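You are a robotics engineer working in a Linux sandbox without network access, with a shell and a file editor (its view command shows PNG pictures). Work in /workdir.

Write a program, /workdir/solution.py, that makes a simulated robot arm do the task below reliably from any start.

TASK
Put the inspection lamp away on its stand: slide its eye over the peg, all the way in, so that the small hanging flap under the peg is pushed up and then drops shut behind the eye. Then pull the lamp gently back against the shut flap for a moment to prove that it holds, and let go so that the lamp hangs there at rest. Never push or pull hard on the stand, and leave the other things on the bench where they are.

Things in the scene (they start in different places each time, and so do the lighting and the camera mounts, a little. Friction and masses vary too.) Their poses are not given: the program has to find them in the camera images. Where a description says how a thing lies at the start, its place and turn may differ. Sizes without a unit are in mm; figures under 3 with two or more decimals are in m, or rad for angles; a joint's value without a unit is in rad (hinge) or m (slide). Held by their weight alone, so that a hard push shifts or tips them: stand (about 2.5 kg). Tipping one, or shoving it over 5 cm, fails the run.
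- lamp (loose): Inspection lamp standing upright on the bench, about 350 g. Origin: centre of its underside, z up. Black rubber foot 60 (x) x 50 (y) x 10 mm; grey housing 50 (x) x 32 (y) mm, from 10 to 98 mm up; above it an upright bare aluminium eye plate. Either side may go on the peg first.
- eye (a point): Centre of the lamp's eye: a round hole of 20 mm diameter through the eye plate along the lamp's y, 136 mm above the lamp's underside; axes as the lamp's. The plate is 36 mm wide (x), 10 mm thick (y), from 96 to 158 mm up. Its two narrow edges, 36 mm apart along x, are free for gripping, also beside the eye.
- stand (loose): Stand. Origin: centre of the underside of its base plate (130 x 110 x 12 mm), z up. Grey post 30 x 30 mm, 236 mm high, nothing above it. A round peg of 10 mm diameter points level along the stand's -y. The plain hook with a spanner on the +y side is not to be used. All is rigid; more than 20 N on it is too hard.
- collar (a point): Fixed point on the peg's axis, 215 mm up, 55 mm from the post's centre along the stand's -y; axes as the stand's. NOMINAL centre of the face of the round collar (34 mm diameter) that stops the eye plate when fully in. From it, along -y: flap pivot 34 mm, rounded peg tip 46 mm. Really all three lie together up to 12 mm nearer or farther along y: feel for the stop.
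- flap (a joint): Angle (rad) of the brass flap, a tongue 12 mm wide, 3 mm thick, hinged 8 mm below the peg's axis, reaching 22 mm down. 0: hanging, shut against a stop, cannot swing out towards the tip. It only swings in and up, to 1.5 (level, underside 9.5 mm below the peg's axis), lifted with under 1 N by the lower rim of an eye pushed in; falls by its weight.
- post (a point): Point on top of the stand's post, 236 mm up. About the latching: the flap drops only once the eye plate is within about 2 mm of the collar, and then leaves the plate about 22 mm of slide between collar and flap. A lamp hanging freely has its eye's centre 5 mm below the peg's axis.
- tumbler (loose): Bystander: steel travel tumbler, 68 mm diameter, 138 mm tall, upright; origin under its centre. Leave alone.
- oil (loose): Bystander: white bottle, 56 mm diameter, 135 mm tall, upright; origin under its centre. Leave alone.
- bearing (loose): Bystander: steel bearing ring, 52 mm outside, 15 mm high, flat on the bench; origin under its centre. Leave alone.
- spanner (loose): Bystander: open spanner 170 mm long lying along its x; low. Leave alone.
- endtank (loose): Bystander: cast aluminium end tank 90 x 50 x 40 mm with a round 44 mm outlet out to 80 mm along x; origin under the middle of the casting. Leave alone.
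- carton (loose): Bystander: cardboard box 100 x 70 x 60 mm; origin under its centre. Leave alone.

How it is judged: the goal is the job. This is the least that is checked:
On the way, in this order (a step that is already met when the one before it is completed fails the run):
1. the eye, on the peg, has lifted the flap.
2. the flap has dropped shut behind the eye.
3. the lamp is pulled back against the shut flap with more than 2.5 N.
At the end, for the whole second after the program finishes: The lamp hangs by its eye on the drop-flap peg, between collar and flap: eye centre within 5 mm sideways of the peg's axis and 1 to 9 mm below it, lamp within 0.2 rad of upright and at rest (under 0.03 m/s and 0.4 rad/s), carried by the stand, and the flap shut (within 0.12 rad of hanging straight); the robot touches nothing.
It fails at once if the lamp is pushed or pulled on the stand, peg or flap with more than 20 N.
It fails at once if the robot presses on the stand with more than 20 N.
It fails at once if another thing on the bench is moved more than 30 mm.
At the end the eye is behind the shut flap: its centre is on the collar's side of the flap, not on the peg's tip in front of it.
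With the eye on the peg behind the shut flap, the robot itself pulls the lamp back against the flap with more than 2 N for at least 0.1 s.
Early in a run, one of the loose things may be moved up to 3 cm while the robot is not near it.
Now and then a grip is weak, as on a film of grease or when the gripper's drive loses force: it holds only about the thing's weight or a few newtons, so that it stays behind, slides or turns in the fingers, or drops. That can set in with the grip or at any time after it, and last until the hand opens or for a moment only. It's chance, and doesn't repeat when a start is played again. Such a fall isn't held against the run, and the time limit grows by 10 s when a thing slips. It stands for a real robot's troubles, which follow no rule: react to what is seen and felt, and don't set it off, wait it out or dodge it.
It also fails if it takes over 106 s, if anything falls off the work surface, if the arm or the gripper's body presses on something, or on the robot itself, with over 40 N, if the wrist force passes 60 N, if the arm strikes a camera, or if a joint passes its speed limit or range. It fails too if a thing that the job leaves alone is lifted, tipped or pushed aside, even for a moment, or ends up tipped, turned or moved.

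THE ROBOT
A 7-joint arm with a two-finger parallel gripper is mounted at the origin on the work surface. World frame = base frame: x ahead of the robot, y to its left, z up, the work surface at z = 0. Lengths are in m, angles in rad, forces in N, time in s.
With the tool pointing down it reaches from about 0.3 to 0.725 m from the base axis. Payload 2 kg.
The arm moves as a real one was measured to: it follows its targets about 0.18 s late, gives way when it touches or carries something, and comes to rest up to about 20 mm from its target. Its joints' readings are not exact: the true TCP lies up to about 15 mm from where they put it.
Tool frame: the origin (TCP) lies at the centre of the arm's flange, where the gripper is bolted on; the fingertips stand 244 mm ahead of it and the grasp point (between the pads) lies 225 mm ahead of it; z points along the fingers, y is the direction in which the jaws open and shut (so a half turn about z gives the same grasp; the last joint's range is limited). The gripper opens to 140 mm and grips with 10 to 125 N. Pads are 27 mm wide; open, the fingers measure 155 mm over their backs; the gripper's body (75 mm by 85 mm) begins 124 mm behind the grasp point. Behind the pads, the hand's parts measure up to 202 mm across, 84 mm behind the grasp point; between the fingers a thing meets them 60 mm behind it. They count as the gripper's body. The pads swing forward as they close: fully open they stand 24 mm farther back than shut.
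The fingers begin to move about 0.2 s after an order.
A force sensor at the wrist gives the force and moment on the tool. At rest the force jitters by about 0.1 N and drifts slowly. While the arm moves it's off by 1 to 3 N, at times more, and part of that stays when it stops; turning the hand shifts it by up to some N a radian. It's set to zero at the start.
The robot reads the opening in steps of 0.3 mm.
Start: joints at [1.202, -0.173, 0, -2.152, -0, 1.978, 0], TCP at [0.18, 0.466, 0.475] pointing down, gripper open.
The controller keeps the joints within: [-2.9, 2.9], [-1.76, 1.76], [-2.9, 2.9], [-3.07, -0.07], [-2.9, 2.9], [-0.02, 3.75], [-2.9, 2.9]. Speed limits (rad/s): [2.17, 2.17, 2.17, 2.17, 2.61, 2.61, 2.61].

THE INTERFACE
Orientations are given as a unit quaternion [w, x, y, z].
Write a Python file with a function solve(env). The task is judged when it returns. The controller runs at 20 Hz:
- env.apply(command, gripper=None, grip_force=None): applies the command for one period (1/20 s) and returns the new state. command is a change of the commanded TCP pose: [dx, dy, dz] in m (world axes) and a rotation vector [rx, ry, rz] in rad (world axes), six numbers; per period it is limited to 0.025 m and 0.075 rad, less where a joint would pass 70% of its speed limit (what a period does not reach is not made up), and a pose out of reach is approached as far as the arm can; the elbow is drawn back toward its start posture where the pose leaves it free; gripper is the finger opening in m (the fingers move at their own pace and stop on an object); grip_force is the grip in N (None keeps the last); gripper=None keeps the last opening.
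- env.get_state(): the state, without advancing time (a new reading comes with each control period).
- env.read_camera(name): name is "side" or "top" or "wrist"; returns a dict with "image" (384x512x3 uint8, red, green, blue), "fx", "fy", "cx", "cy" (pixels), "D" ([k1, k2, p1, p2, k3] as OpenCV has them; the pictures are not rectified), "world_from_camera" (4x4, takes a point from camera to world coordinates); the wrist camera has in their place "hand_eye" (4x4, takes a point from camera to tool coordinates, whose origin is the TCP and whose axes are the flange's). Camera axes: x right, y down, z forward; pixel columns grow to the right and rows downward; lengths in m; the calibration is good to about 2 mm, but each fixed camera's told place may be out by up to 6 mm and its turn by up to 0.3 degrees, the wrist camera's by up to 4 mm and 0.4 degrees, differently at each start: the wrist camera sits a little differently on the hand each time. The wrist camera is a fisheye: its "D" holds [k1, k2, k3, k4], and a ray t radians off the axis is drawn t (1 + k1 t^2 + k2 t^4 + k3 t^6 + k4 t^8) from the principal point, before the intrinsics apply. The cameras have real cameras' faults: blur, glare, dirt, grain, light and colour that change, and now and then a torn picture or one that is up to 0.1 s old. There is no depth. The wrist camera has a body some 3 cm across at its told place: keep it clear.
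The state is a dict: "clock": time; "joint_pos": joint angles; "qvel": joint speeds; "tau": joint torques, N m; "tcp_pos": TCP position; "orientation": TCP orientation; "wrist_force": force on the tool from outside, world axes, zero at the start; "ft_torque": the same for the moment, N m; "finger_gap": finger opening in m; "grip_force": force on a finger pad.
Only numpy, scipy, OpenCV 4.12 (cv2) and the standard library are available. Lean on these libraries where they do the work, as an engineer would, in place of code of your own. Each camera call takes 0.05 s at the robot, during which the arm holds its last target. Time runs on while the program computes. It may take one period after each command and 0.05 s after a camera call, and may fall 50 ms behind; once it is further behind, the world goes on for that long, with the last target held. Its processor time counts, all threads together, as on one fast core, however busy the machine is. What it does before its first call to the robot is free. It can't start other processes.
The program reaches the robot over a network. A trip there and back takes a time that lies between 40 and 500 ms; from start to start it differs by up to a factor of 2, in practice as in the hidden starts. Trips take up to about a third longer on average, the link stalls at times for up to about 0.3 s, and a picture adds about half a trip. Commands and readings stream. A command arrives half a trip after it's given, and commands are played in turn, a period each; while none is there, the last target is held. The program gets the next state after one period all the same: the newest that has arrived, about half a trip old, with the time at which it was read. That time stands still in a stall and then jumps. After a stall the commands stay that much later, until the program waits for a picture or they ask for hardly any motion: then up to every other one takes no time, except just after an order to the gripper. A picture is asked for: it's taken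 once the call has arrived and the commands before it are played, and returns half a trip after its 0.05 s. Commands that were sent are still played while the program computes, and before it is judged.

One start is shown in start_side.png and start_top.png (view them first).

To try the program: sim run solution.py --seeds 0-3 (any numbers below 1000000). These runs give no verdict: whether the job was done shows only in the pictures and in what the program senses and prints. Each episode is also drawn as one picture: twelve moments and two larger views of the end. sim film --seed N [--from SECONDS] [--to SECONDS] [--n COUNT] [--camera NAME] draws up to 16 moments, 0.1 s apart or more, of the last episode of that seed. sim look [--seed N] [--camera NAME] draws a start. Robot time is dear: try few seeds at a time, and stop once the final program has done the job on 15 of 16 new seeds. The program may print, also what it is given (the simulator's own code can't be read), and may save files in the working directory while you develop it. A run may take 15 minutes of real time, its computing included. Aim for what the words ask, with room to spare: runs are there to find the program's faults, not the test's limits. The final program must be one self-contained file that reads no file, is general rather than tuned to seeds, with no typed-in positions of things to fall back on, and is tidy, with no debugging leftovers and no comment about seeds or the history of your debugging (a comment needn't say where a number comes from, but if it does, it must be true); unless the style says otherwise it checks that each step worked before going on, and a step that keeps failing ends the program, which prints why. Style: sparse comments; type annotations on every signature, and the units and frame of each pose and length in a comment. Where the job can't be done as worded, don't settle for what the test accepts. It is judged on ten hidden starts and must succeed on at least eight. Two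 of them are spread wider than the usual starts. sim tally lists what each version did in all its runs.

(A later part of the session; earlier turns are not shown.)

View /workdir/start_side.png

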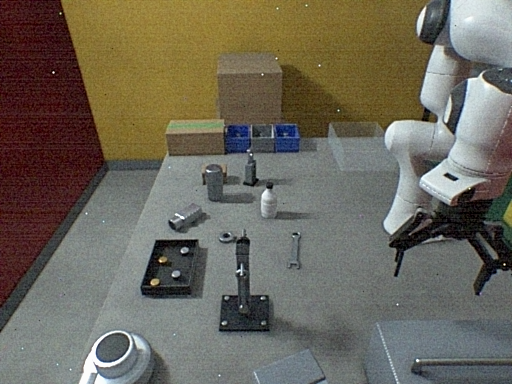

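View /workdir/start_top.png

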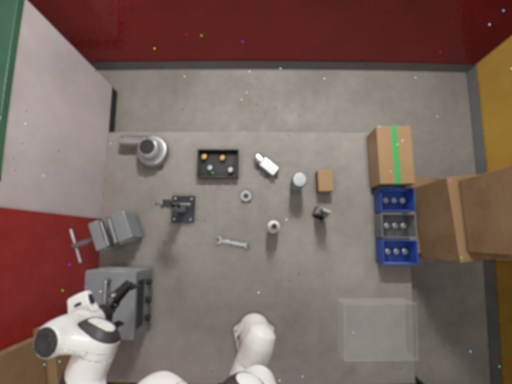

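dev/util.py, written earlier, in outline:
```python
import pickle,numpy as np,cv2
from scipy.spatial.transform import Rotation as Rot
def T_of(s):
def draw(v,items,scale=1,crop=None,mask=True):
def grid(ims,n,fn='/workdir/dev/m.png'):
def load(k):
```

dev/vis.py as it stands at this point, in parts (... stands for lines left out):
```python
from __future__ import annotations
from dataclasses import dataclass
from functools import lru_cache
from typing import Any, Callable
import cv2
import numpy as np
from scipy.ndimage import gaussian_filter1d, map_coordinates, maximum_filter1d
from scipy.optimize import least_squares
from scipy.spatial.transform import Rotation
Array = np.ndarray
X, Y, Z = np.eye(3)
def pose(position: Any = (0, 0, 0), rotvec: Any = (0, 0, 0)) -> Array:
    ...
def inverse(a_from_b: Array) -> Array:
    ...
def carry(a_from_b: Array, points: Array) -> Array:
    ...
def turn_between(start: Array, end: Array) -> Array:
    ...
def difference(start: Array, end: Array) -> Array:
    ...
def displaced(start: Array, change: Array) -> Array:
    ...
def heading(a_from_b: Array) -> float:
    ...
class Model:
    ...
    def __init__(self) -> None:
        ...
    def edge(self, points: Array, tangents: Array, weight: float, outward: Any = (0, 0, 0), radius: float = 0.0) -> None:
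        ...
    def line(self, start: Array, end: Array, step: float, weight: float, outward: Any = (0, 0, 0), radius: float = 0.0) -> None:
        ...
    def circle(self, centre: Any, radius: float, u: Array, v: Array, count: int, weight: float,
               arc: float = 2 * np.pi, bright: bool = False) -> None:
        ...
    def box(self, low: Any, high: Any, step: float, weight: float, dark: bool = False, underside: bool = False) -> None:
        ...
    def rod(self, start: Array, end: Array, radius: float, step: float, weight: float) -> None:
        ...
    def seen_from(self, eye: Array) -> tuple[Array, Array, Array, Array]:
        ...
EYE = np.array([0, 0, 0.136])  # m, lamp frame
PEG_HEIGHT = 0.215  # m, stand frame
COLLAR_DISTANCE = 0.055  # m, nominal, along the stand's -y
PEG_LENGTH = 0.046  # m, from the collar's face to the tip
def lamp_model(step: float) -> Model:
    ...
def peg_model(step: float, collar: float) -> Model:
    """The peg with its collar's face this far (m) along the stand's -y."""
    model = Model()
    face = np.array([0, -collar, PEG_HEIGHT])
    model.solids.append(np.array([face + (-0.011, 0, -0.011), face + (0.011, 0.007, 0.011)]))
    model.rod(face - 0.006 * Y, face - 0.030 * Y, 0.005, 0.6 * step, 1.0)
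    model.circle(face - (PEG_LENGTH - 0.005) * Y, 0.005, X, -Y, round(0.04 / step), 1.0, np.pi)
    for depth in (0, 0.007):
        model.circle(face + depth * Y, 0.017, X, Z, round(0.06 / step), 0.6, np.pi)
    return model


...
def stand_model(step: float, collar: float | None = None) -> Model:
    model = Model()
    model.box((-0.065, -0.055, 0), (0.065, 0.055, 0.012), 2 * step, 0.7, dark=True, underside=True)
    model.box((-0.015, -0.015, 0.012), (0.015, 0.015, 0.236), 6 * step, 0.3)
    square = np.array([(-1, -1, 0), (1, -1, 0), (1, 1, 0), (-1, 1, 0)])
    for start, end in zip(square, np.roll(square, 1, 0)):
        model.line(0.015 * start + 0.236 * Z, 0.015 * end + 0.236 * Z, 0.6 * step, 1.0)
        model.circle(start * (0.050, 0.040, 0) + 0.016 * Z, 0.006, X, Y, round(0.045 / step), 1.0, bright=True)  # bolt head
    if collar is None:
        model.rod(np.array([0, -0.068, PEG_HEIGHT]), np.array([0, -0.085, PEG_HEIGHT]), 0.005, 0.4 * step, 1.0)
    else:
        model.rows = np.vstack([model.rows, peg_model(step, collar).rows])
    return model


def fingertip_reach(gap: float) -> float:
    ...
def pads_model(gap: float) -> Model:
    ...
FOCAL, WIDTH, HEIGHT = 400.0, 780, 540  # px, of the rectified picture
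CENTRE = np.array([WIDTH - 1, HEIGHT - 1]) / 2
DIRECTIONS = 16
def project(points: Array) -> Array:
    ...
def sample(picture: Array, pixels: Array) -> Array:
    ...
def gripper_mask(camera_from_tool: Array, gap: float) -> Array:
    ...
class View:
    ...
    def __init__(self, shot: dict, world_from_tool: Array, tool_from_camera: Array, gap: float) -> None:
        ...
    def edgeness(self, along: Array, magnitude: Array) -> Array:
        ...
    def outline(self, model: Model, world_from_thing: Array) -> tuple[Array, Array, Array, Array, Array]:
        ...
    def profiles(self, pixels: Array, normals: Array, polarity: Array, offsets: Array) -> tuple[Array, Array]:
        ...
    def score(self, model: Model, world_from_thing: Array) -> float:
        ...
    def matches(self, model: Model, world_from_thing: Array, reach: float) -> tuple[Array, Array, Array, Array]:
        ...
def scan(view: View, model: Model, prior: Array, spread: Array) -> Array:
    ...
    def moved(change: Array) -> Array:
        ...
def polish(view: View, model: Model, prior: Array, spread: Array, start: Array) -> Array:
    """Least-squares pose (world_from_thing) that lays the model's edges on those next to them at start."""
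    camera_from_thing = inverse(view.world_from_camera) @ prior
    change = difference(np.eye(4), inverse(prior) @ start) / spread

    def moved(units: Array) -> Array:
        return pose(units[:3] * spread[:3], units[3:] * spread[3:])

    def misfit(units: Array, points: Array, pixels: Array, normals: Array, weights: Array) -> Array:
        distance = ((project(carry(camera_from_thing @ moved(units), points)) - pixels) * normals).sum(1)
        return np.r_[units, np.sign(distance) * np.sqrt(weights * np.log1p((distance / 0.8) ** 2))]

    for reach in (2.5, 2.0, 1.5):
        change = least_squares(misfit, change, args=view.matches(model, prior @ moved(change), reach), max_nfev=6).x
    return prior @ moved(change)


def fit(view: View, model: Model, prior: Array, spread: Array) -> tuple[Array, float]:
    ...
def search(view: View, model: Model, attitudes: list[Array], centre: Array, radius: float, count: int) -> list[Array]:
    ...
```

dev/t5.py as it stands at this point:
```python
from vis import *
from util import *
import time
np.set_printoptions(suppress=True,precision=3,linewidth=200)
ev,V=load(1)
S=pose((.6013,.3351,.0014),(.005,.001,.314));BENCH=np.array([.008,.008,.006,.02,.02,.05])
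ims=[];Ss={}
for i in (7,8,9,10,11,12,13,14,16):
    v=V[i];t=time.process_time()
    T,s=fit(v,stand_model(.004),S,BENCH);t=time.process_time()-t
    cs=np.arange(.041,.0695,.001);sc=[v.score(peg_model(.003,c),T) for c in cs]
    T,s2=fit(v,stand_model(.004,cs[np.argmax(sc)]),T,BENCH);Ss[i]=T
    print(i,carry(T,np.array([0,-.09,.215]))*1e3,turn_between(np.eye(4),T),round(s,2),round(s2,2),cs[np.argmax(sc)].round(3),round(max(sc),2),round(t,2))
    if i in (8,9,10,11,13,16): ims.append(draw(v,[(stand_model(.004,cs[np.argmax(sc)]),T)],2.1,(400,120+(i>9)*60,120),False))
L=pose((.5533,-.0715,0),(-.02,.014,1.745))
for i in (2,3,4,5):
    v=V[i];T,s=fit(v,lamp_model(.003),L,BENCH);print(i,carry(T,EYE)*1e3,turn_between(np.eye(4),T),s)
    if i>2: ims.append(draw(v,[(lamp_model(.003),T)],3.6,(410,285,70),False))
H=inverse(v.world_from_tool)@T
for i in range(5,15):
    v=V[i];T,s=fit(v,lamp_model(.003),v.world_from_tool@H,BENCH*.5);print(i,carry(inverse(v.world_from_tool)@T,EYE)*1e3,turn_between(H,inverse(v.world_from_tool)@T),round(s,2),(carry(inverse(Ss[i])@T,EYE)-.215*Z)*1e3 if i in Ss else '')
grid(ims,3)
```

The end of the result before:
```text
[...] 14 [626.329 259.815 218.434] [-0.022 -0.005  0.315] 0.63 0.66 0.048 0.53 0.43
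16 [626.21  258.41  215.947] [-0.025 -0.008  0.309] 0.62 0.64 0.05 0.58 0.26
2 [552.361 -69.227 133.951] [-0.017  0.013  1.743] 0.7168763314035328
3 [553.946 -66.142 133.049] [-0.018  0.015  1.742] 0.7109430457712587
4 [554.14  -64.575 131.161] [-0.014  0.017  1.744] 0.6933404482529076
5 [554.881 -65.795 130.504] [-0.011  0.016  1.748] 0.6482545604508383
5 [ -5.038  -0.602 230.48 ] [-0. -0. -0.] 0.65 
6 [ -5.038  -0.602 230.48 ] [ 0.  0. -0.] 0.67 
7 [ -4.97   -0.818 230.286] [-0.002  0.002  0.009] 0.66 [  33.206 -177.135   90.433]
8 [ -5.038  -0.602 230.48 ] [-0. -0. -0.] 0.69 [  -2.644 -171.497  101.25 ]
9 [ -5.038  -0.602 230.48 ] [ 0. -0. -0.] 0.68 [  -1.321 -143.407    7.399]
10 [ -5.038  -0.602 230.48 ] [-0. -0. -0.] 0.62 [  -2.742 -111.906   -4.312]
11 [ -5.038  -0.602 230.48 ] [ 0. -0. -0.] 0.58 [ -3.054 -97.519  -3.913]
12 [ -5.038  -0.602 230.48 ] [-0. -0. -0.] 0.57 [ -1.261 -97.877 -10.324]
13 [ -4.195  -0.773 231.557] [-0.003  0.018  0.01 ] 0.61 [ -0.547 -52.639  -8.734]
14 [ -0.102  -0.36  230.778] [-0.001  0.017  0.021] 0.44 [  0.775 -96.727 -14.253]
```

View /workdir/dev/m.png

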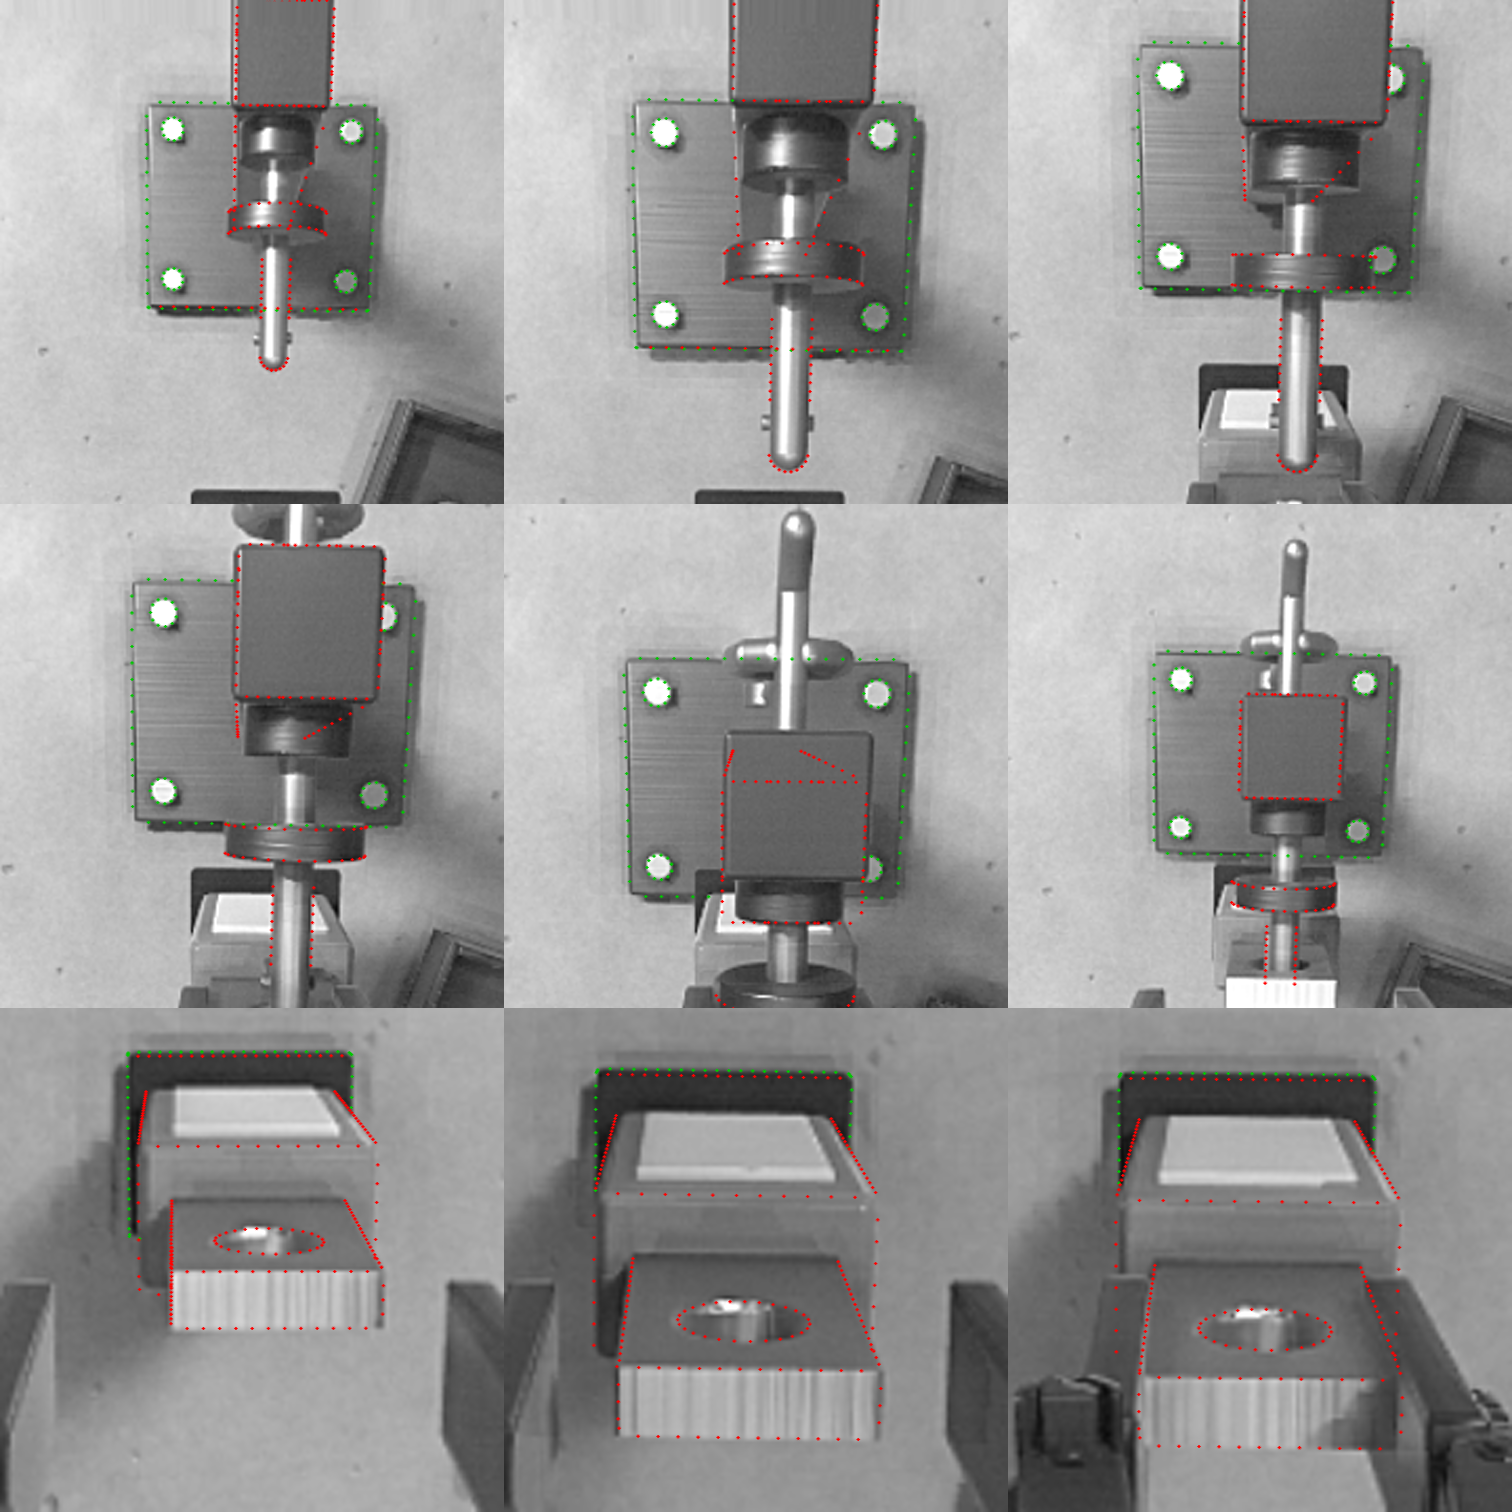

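```bash
cd /workdir/dev; python3 - <<'E'
s=open('vis.py').read()
s=s.replace('''    def misfit(units: Array, points: Array, pixels: Array, normals: Array, weights: Array) -> Array:
        distance = ((project(carry(camera_from_thing @ moved(units), points)) - pixels) * normals).sum(1)
        return np.r_[units, np''','''    def misfit(step: Array, points: Array, pixels: Array, normals: Array, weights: Array) -> Array:
        distance = ((project(carry(camera_from_thing @ moved(change + step), points)) - pixels) * normals).sum(1)
        return np.r_[change + step, np''')
s=s.replace("change = least_squares(misfit, change, args","change += least_squares(misfit, np.zeros(6), args")
open('vis.py','w').write(s)
E
cat > t6.py <<'E'
from vis import *
from util import *
np.set_printoptions(suppress=True,precision=3,linewidth=200)
def bundle(V,S,c,fixz=None):
    sp=np.array([.008,.008,.006,.02,.02,.05]);obs=[];P=[]
    for v in V:
        T,s=fit(v,stand_model(.003,c),S,sp);P.append(T);obs.append(v.matches(stand_model(.003,c),T,2.5))
    def deform(p,g):
        p=p.copy();cap=p[:,2]>.2355;base=(p[:,2]<.0125);bolt=np.abs(p[:,2]-.016)<1e-6;peg=(p[:,1]<-.03)&(p[:,2]>.19)
        for k,h in((0,.015),(1,.015)): m=cap&(np.abs(np.abs(p[:,k])-h)<1e-6);p[m,k]+=np.sign(p[m,k])*g[0]
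        for k,h in((0,.065),(1,.055)): m=base&(np.abs(np.abs(p[:,k])-h)<1e-6);p[m,k]+=np.sign(p[m,k])*g[1+k]
        ctr=np.sign(p[bolt,:2])*(.05,.04);p[bolt,:2]+=np.sign(ctr)*g[3:5]+(p[bolt,:2]-ctr)*g[5]/.006;p[bolt,2]+=g[6]
        rod=peg&(p[:,1]<-c-.003);p[rod,0]*=1+g[7]/.005;tip=peg&(p[:,1]<-c-.04);p[tip,1]-=g[8]
        col=peg&~rod;p[col,0]*=1+g[9]/.017;p[col,1]-=g[10];p[col&(p[:,1]+g[10]>-c+.003),1]+=g[11]
        return p
    def res(x):
        g=x[:12]*1e-3;T=P[0]@pose(x[12:15]*1e-3,x[15:18]*1e-3);out=[x[:12]/5]
        for i,(v,(p,px,n,w)) in enumerate(zip(V,obs)):
            d=x[18+6*i:24+6*i];out.append(d/np.array([.7,.7,.7,1.5,1.5,1.5]))
            e=((project(carry(pose(d[:3]*1e-3,d[3:]*1e-3)@inverse(v.world_from_camera)@T,deform(p,g)))-px)*n).sum(1)
            out.append(np.sign(e)*np.sqrt(w*np.log1p((e/.8)**2)))
        return np.concatenate(out)
    r=least_squares(res,np.zeros(18+6*len(V)),max_nfev=30)
    print('cap baseX baseY boltX boltY boltR boltZ pegR tip colR colY thick');print(r.x[:12]);T=P[0]@pose(r.x[12:15]*1e-3,r.x[15:18]*1e-3)
    print(carry(T,np.array([0,-.09,.215]))*1e3,turn_between(np.eye(4),T));print(r.x[18:].reshape(-1,6));return T
if __name__=='__main__':
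    ev,V=load(1)
    bundle([V[i] for i in (7,8,9,10,11,13,14,16)],pose((.6,.338,-.004),(-.023,0,.311)),.05)
    log,pics=pickle.load(open('p1_0.pkl','rb'));W=[(c,s) for n,c,s in pics if n=='wrist']
    V=[View(c,T_of(s),pose((-.0032,.0003,.0026))@c['hand_eye'],s['finger_gap']) for c,s in W]
    bundle([V[i] for i in (2,7,8,9)],pose((.527,.181,-.003),(-.02,0,-.35)),.062)
E
OMP_NUM_THREADS=1 python3 t6.py
```

```text
cap baseX baseY boltX boltY boltR boltZ pegR tip colR colY thick
[ 0.268  0.364  0.106  0.026 -0.028 -0.204  1.867 -0.058  0.967 -0.363  0.899  0.902]
[626.297 259.872 211.902] [-0.026 -0.003  0.311]
[[-0.481  0.644  0.639 -2.921 -0.664  0.863]
 [ 0.482  1.427  2.091 -1.659 -4.219  0.128]
 [ 0.02  -0.467  0.051  0.366 -1.026  0.082]
 [ 0.264 -0.592 -0.53   0.365 -0.549  0.054]
 [ 0.541 -0.677 -0.288  0.328 -0.538  0.36 ]
 [-0.735 -0.921 -1.08   1.081  4.33  -0.823]
 [ 0.525 -0.786 -0.504  0.272 -0.552  0.232]
 [-0.609  1.377 -0.368 -0.497  3.12  -0.761]]
cap baseX baseY boltX boltY boltR boltZ pegR tip colR colY thick
[-0.23   0.429  0.026 -0.331 -0.329 -0.145  2.935 -0.072 -0.535 -1.29  -0.065  0.844]
[496.446 100.471 214.315] [-0.02  -0.005 -0.347]
[[-0.289 -0.372  0.222 -0.225 -2.259  0.167]
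 [ 0.117 -0.093 -0.607 -1.485 -4.428 -3.764]
 [ 0.052 -0.453  0.281  0.703 -0.674  0.753]
 [ 0.809 -0.427 -0.179  1.184 -5.072  0.062]]
```

```bash
cd /workdir/dev; sed -i 's/+ 0.016 \* Z, 0.006/+ 0.018 * Z, 0.006/; s/(0.011, 0.007, 0.011)/(0.011, 0.008, 0.011)/; s/for depth in (0, 0.007)/for depth in (0, 0.008)/' vis.py; sed -i 's/S=pose((.6013,.3351,.0014),(.005,.001,.314))/S=pose((.6008,.337,-.0043),(-.019,-.017,.294))/' t5.py; OMP_NUM_THREADS=1 python3 t5.py
```

View /workdir/dev/m.png

```text
7 [628.293 250.899 208.771] [0.006 0.004 0.306] 0.52 0.53 0.043 0.5 0.72
8 [626.36  258.006 206.364] [-0.028  0.006  0.305] 0.67 0.66 0.051 0.58 0.33
9 [625.961 260.179 211.386] [-0.025 -0.001  0.31 ] 0.65 0.64 0.051 0.62 0.47
10 [626.168 260.494 212.48 ] [-0.024 -0.006  0.322] 0.63 0.66 0.051 0.45 0.61
11 [626.397 260.379 214.223] [-0.025 -0.002  0.311] 0.66 0.69 0.05 0.66 0.31
12 [626.342 260.721 213.521] [-0.025 -0.002  0.312] 0.69 0.68 0.051 0.61 0.32
13 [626.305 261.549 215.492] [-0.025 -0.008  0.319] 0.68 0.67 0.064 0.54 0.3
14 [626.265 260.752 213.464] [-0.025 -0.006  0.32 ] 0.65 0.63 0.051 0.55 0.31
16 [627.223 258.596 215.855] [-0.025 -0.007  0.318] 0.62 0.64 0.05 0.59 0.33
2 [552.361 -69.227 133.95 ] [-0.017  0.013  1.743] 0.7168751825276775
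3 [554.114 -66.819 132.721] [-0.014  0.011  1.744] 0.7141930781561947
4 [554.14  -64.575 131.161] [-0.014  0.017  1.744] 0.693340446303045
5 [554.881 -65.795 130.504] [-0.011  0.016  1.748] 0.6482545587928847
5 [ -4.894  -0.683 230.913] [-0.001 -0.001 -0.   ] 0.64 
6 [ -4.909  -0.603 230.834] [-0.     0.001  0.001] 0.67 
7 [ -4.952  -0.807 230.323] [-0.002  0.002  0.011] 0.66 [  33.295 -177.315   90.812]
8 [ -4.741  -0.704 231.095] [-0.     0.001  0.004] 0.69 [  -2.915 -172.875  102.721]
9 [ -4.587  -0.679 231.464] [-0.001  0.     0.005] 0.68 [  -1.413 -144.802    8.702]
10 [ -4.808  -1.007 230.969] [-0.004  0.001  0.005] 0.61 [  -2.692 -112.861   -1.618]
11 [ -4.619  -0.65  231.432] [-0.001 -0.     0.003] 0.58 [ -3.002 -97.942  -4.543]
12 [ -4.678  -0.591 231.298] [-0.001  0.001  0.007] 0.56 [ -1.338 -98.39  -10.234]
13 [ -4.165  -0.725 231.839] [-0.003  0.015  0.014] 0.61 [ -0.427 -61.564 -11.337]
14 [ -0.102  -0.36  230.778] [-0.001  0.017  0.021] 0.44 [  0.513 -97.726  -9.327]
```

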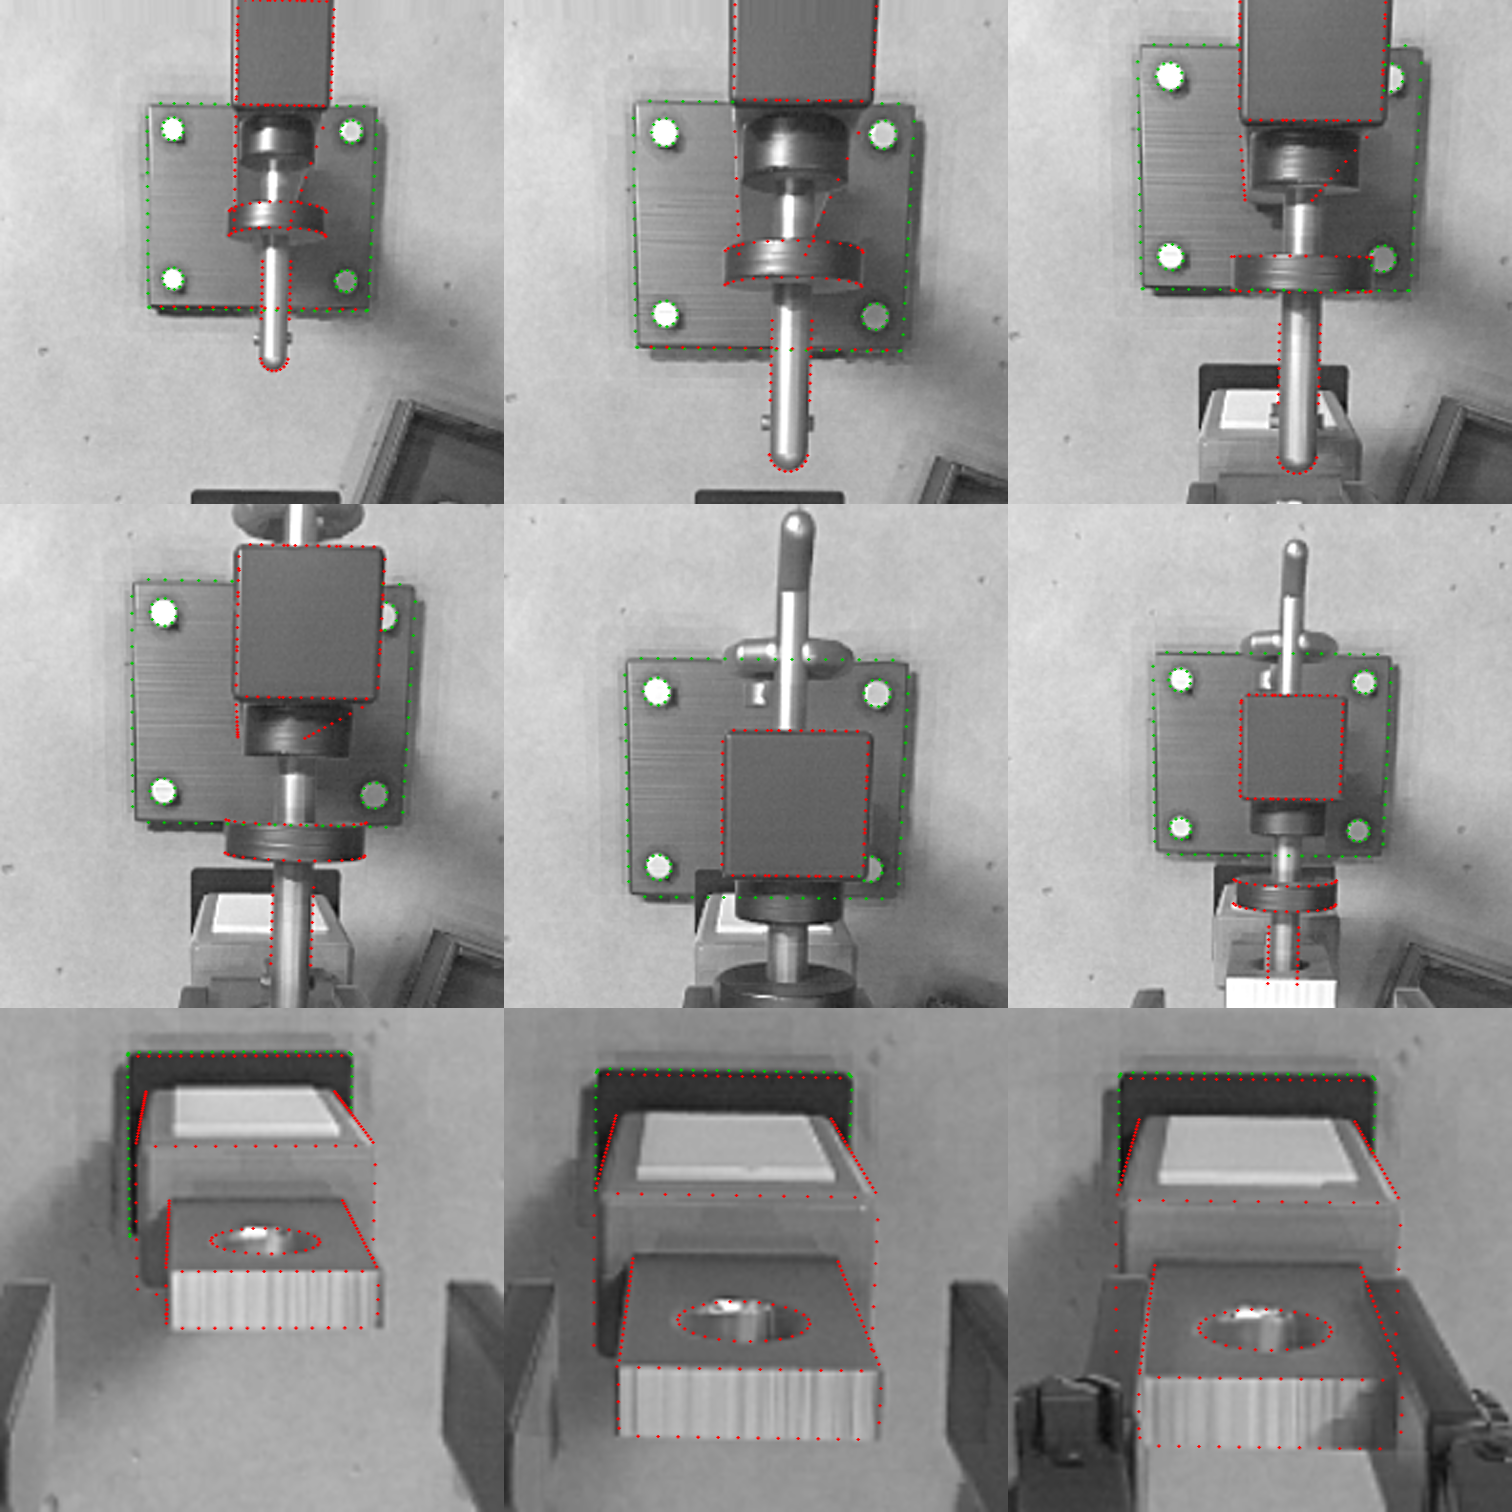

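```bash
cd /workdir/dev; cat > t7.py <<'E'
from vis import *
from util import *
np.set_printoptions(suppress=True,precision=3,linewidth=200)
def bundle(V,S):
    sp=np.array([.008,.008,.006,.02,.02,.05]);obs=[];P=[];M=lamp_model(.002)
    for v in V:
        T,s=fit(v,M,S,sp);P.append(T);obs.append(v.matches(M,T,2.5));print(carry(T,EYE)*1e3,turn_between(np.eye(4),T),round(s,2))
    def deform(p,g):
        q=p.copy()
        for k,h,i in((0,.03,0),(1,.025,1),(0,.025,2),(1,.016,3),(0,.018,4),(1,.005,5)):
            m=np.abs(np.abs(p[:,k])-h)<1e-6;q[m,k]+=np.sign(p[m,k])*g[i]
        m=np.abs(np.hypot(p[:,0],p[:,2]-.136)-.01)<1e-6;q[np.ix_(m,[0,2])]+=(p[np.ix_(m,[0,2])]-(0,.136))*g[6]/.01
        return q
    def res(x):
        g=x[:7]*1e-3;T=P[0]@pose(x[12:15]*1e-3,x[15:18]*1e-3);out=[x[:12]/5]
        for i,(v,(p,px,n,w)) in enumerate(zip(V,obs)):
            d=x[18+6*i:24+6*i];out.append(d/np.array([.7,.7,.7,1.5,1.5,1.5]))
            e=((project(carry(pose(d[:3]*1e-3,d[3:]*1e-3)@inverse(v.world_from_camera)@T,deform(p,g)))-px)*n).sum(1)
            out.append(np.sign(e)*np.sqrt(w*np.log1p((e/.8)**2)))
        return np.concatenate(out)
    r=least_squares(res,np.zeros(18+6*len(V)),max_nfev=30)
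    print('footX footY housX housY plateX plateY hole');print(r.x[:7]);T=P[0]@pose(r.x[12:15]*1e-3,r.x[15:18]*1e-3)
    print(carry(T,EYE)*1e3,turn_between(np.eye(4),T));return T
if __name__=='__main__':
    ev,V=load(1)
    bundle([V[i] for i in (2,3,4)],pose((.5533,-.0715,0),(-.02,.014,1.745)))
    ims=[draw(V[i],[],6,(415,290,62),False) for i in (4,6)]
    log,pics=pickle.load(open('p1_0.pkl','rb'));W=[(c,s) for n,c,s in pics if n=='wrist']
    V=[View(c,T_of(s),pose((-.0032,.0003,.0026))@c['hand_eye'],s['finger_gap']) for c,s in W]
    bundle([V[i] for i in (2,3,4,5,6,8,9)],pose((.541,-.122,-.003),(-.02,0,.56)))
    grid(ims,2)
E
OMP_NUM_THREADS=1 python3 t7.py
```

View /workdir/dev/m.png

```text
[552.538 -69.259 133.216] [-0.016  0.013  1.744] 0.71
[553.969 -66.131 132.934] [-0.019  0.015  1.742] 0.71
[553.903 -64.444 131.813] [-0.017  0.018  1.743] 0.69
footX footY housX housY plateX plateY hole
[-0.37   0.671 -0.913  0.033 -0.309 -0.004  0.159]
[552.274 -66.705 137.532] [-0.024  0.006  1.743]
[ 542.58  -120.607  134.498] [-0.026  0.001  0.56 ] 0.64
[ 540.196 -119.039  123.397] [-0.024  0.013  0.559] 0.58
[ 535.126 -116.059  126.443] [-0.018  0.009  0.566] 0.62
[ 539.965 -119.702  127.591] [0.004 0.009 0.559] 0.63
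[ 541.913 -119.422  129.671] [-0.016  0.     0.556] 0.55
[ 541.962 -120.091  133.232] [-0.025  0.002  0.555] 0.56
[ 539.961 -121.279  127.272] [-0.018  0.006  0.559] 0.64
footX footY housX housY plateX plateY hole
[-0.195 -0.568 -0.163 -0.439 -0.092  0.509  0.009]
[ 539.671 -119.265  131.757] [-0.016  0.005  0.557]
```

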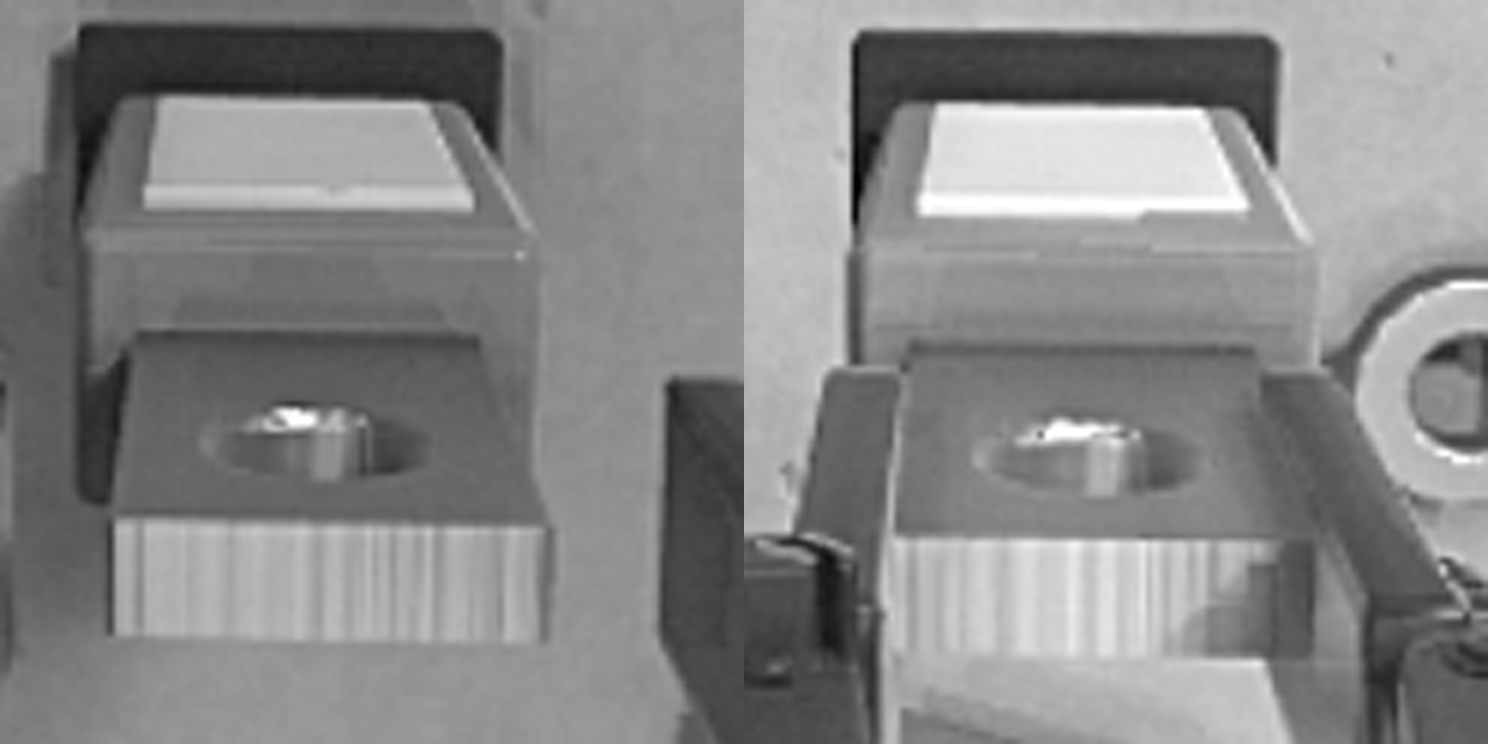

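```bash
cd /workdir; for s in $(seq 4 19); do sim look --seed $s --camera top; done | tail -1; python3 -c "
import cv2,numpy as np
im=[cv2.resize(cv2.imread(f'pics/look_{i}.png')[110:320,120:400],None,fx=1.4,fy=1.4,interpolation=cv2.INTER_CUBIC) for i in range(13,29)]
cv2.imwrite('dev/m.png',np.vstack([np.hstack(im[4*i:4*i+4]) for i in range(4)]))"
```

View /workdir/dev/m.png

```text
picture: /workdir/pics/look_28.png
```

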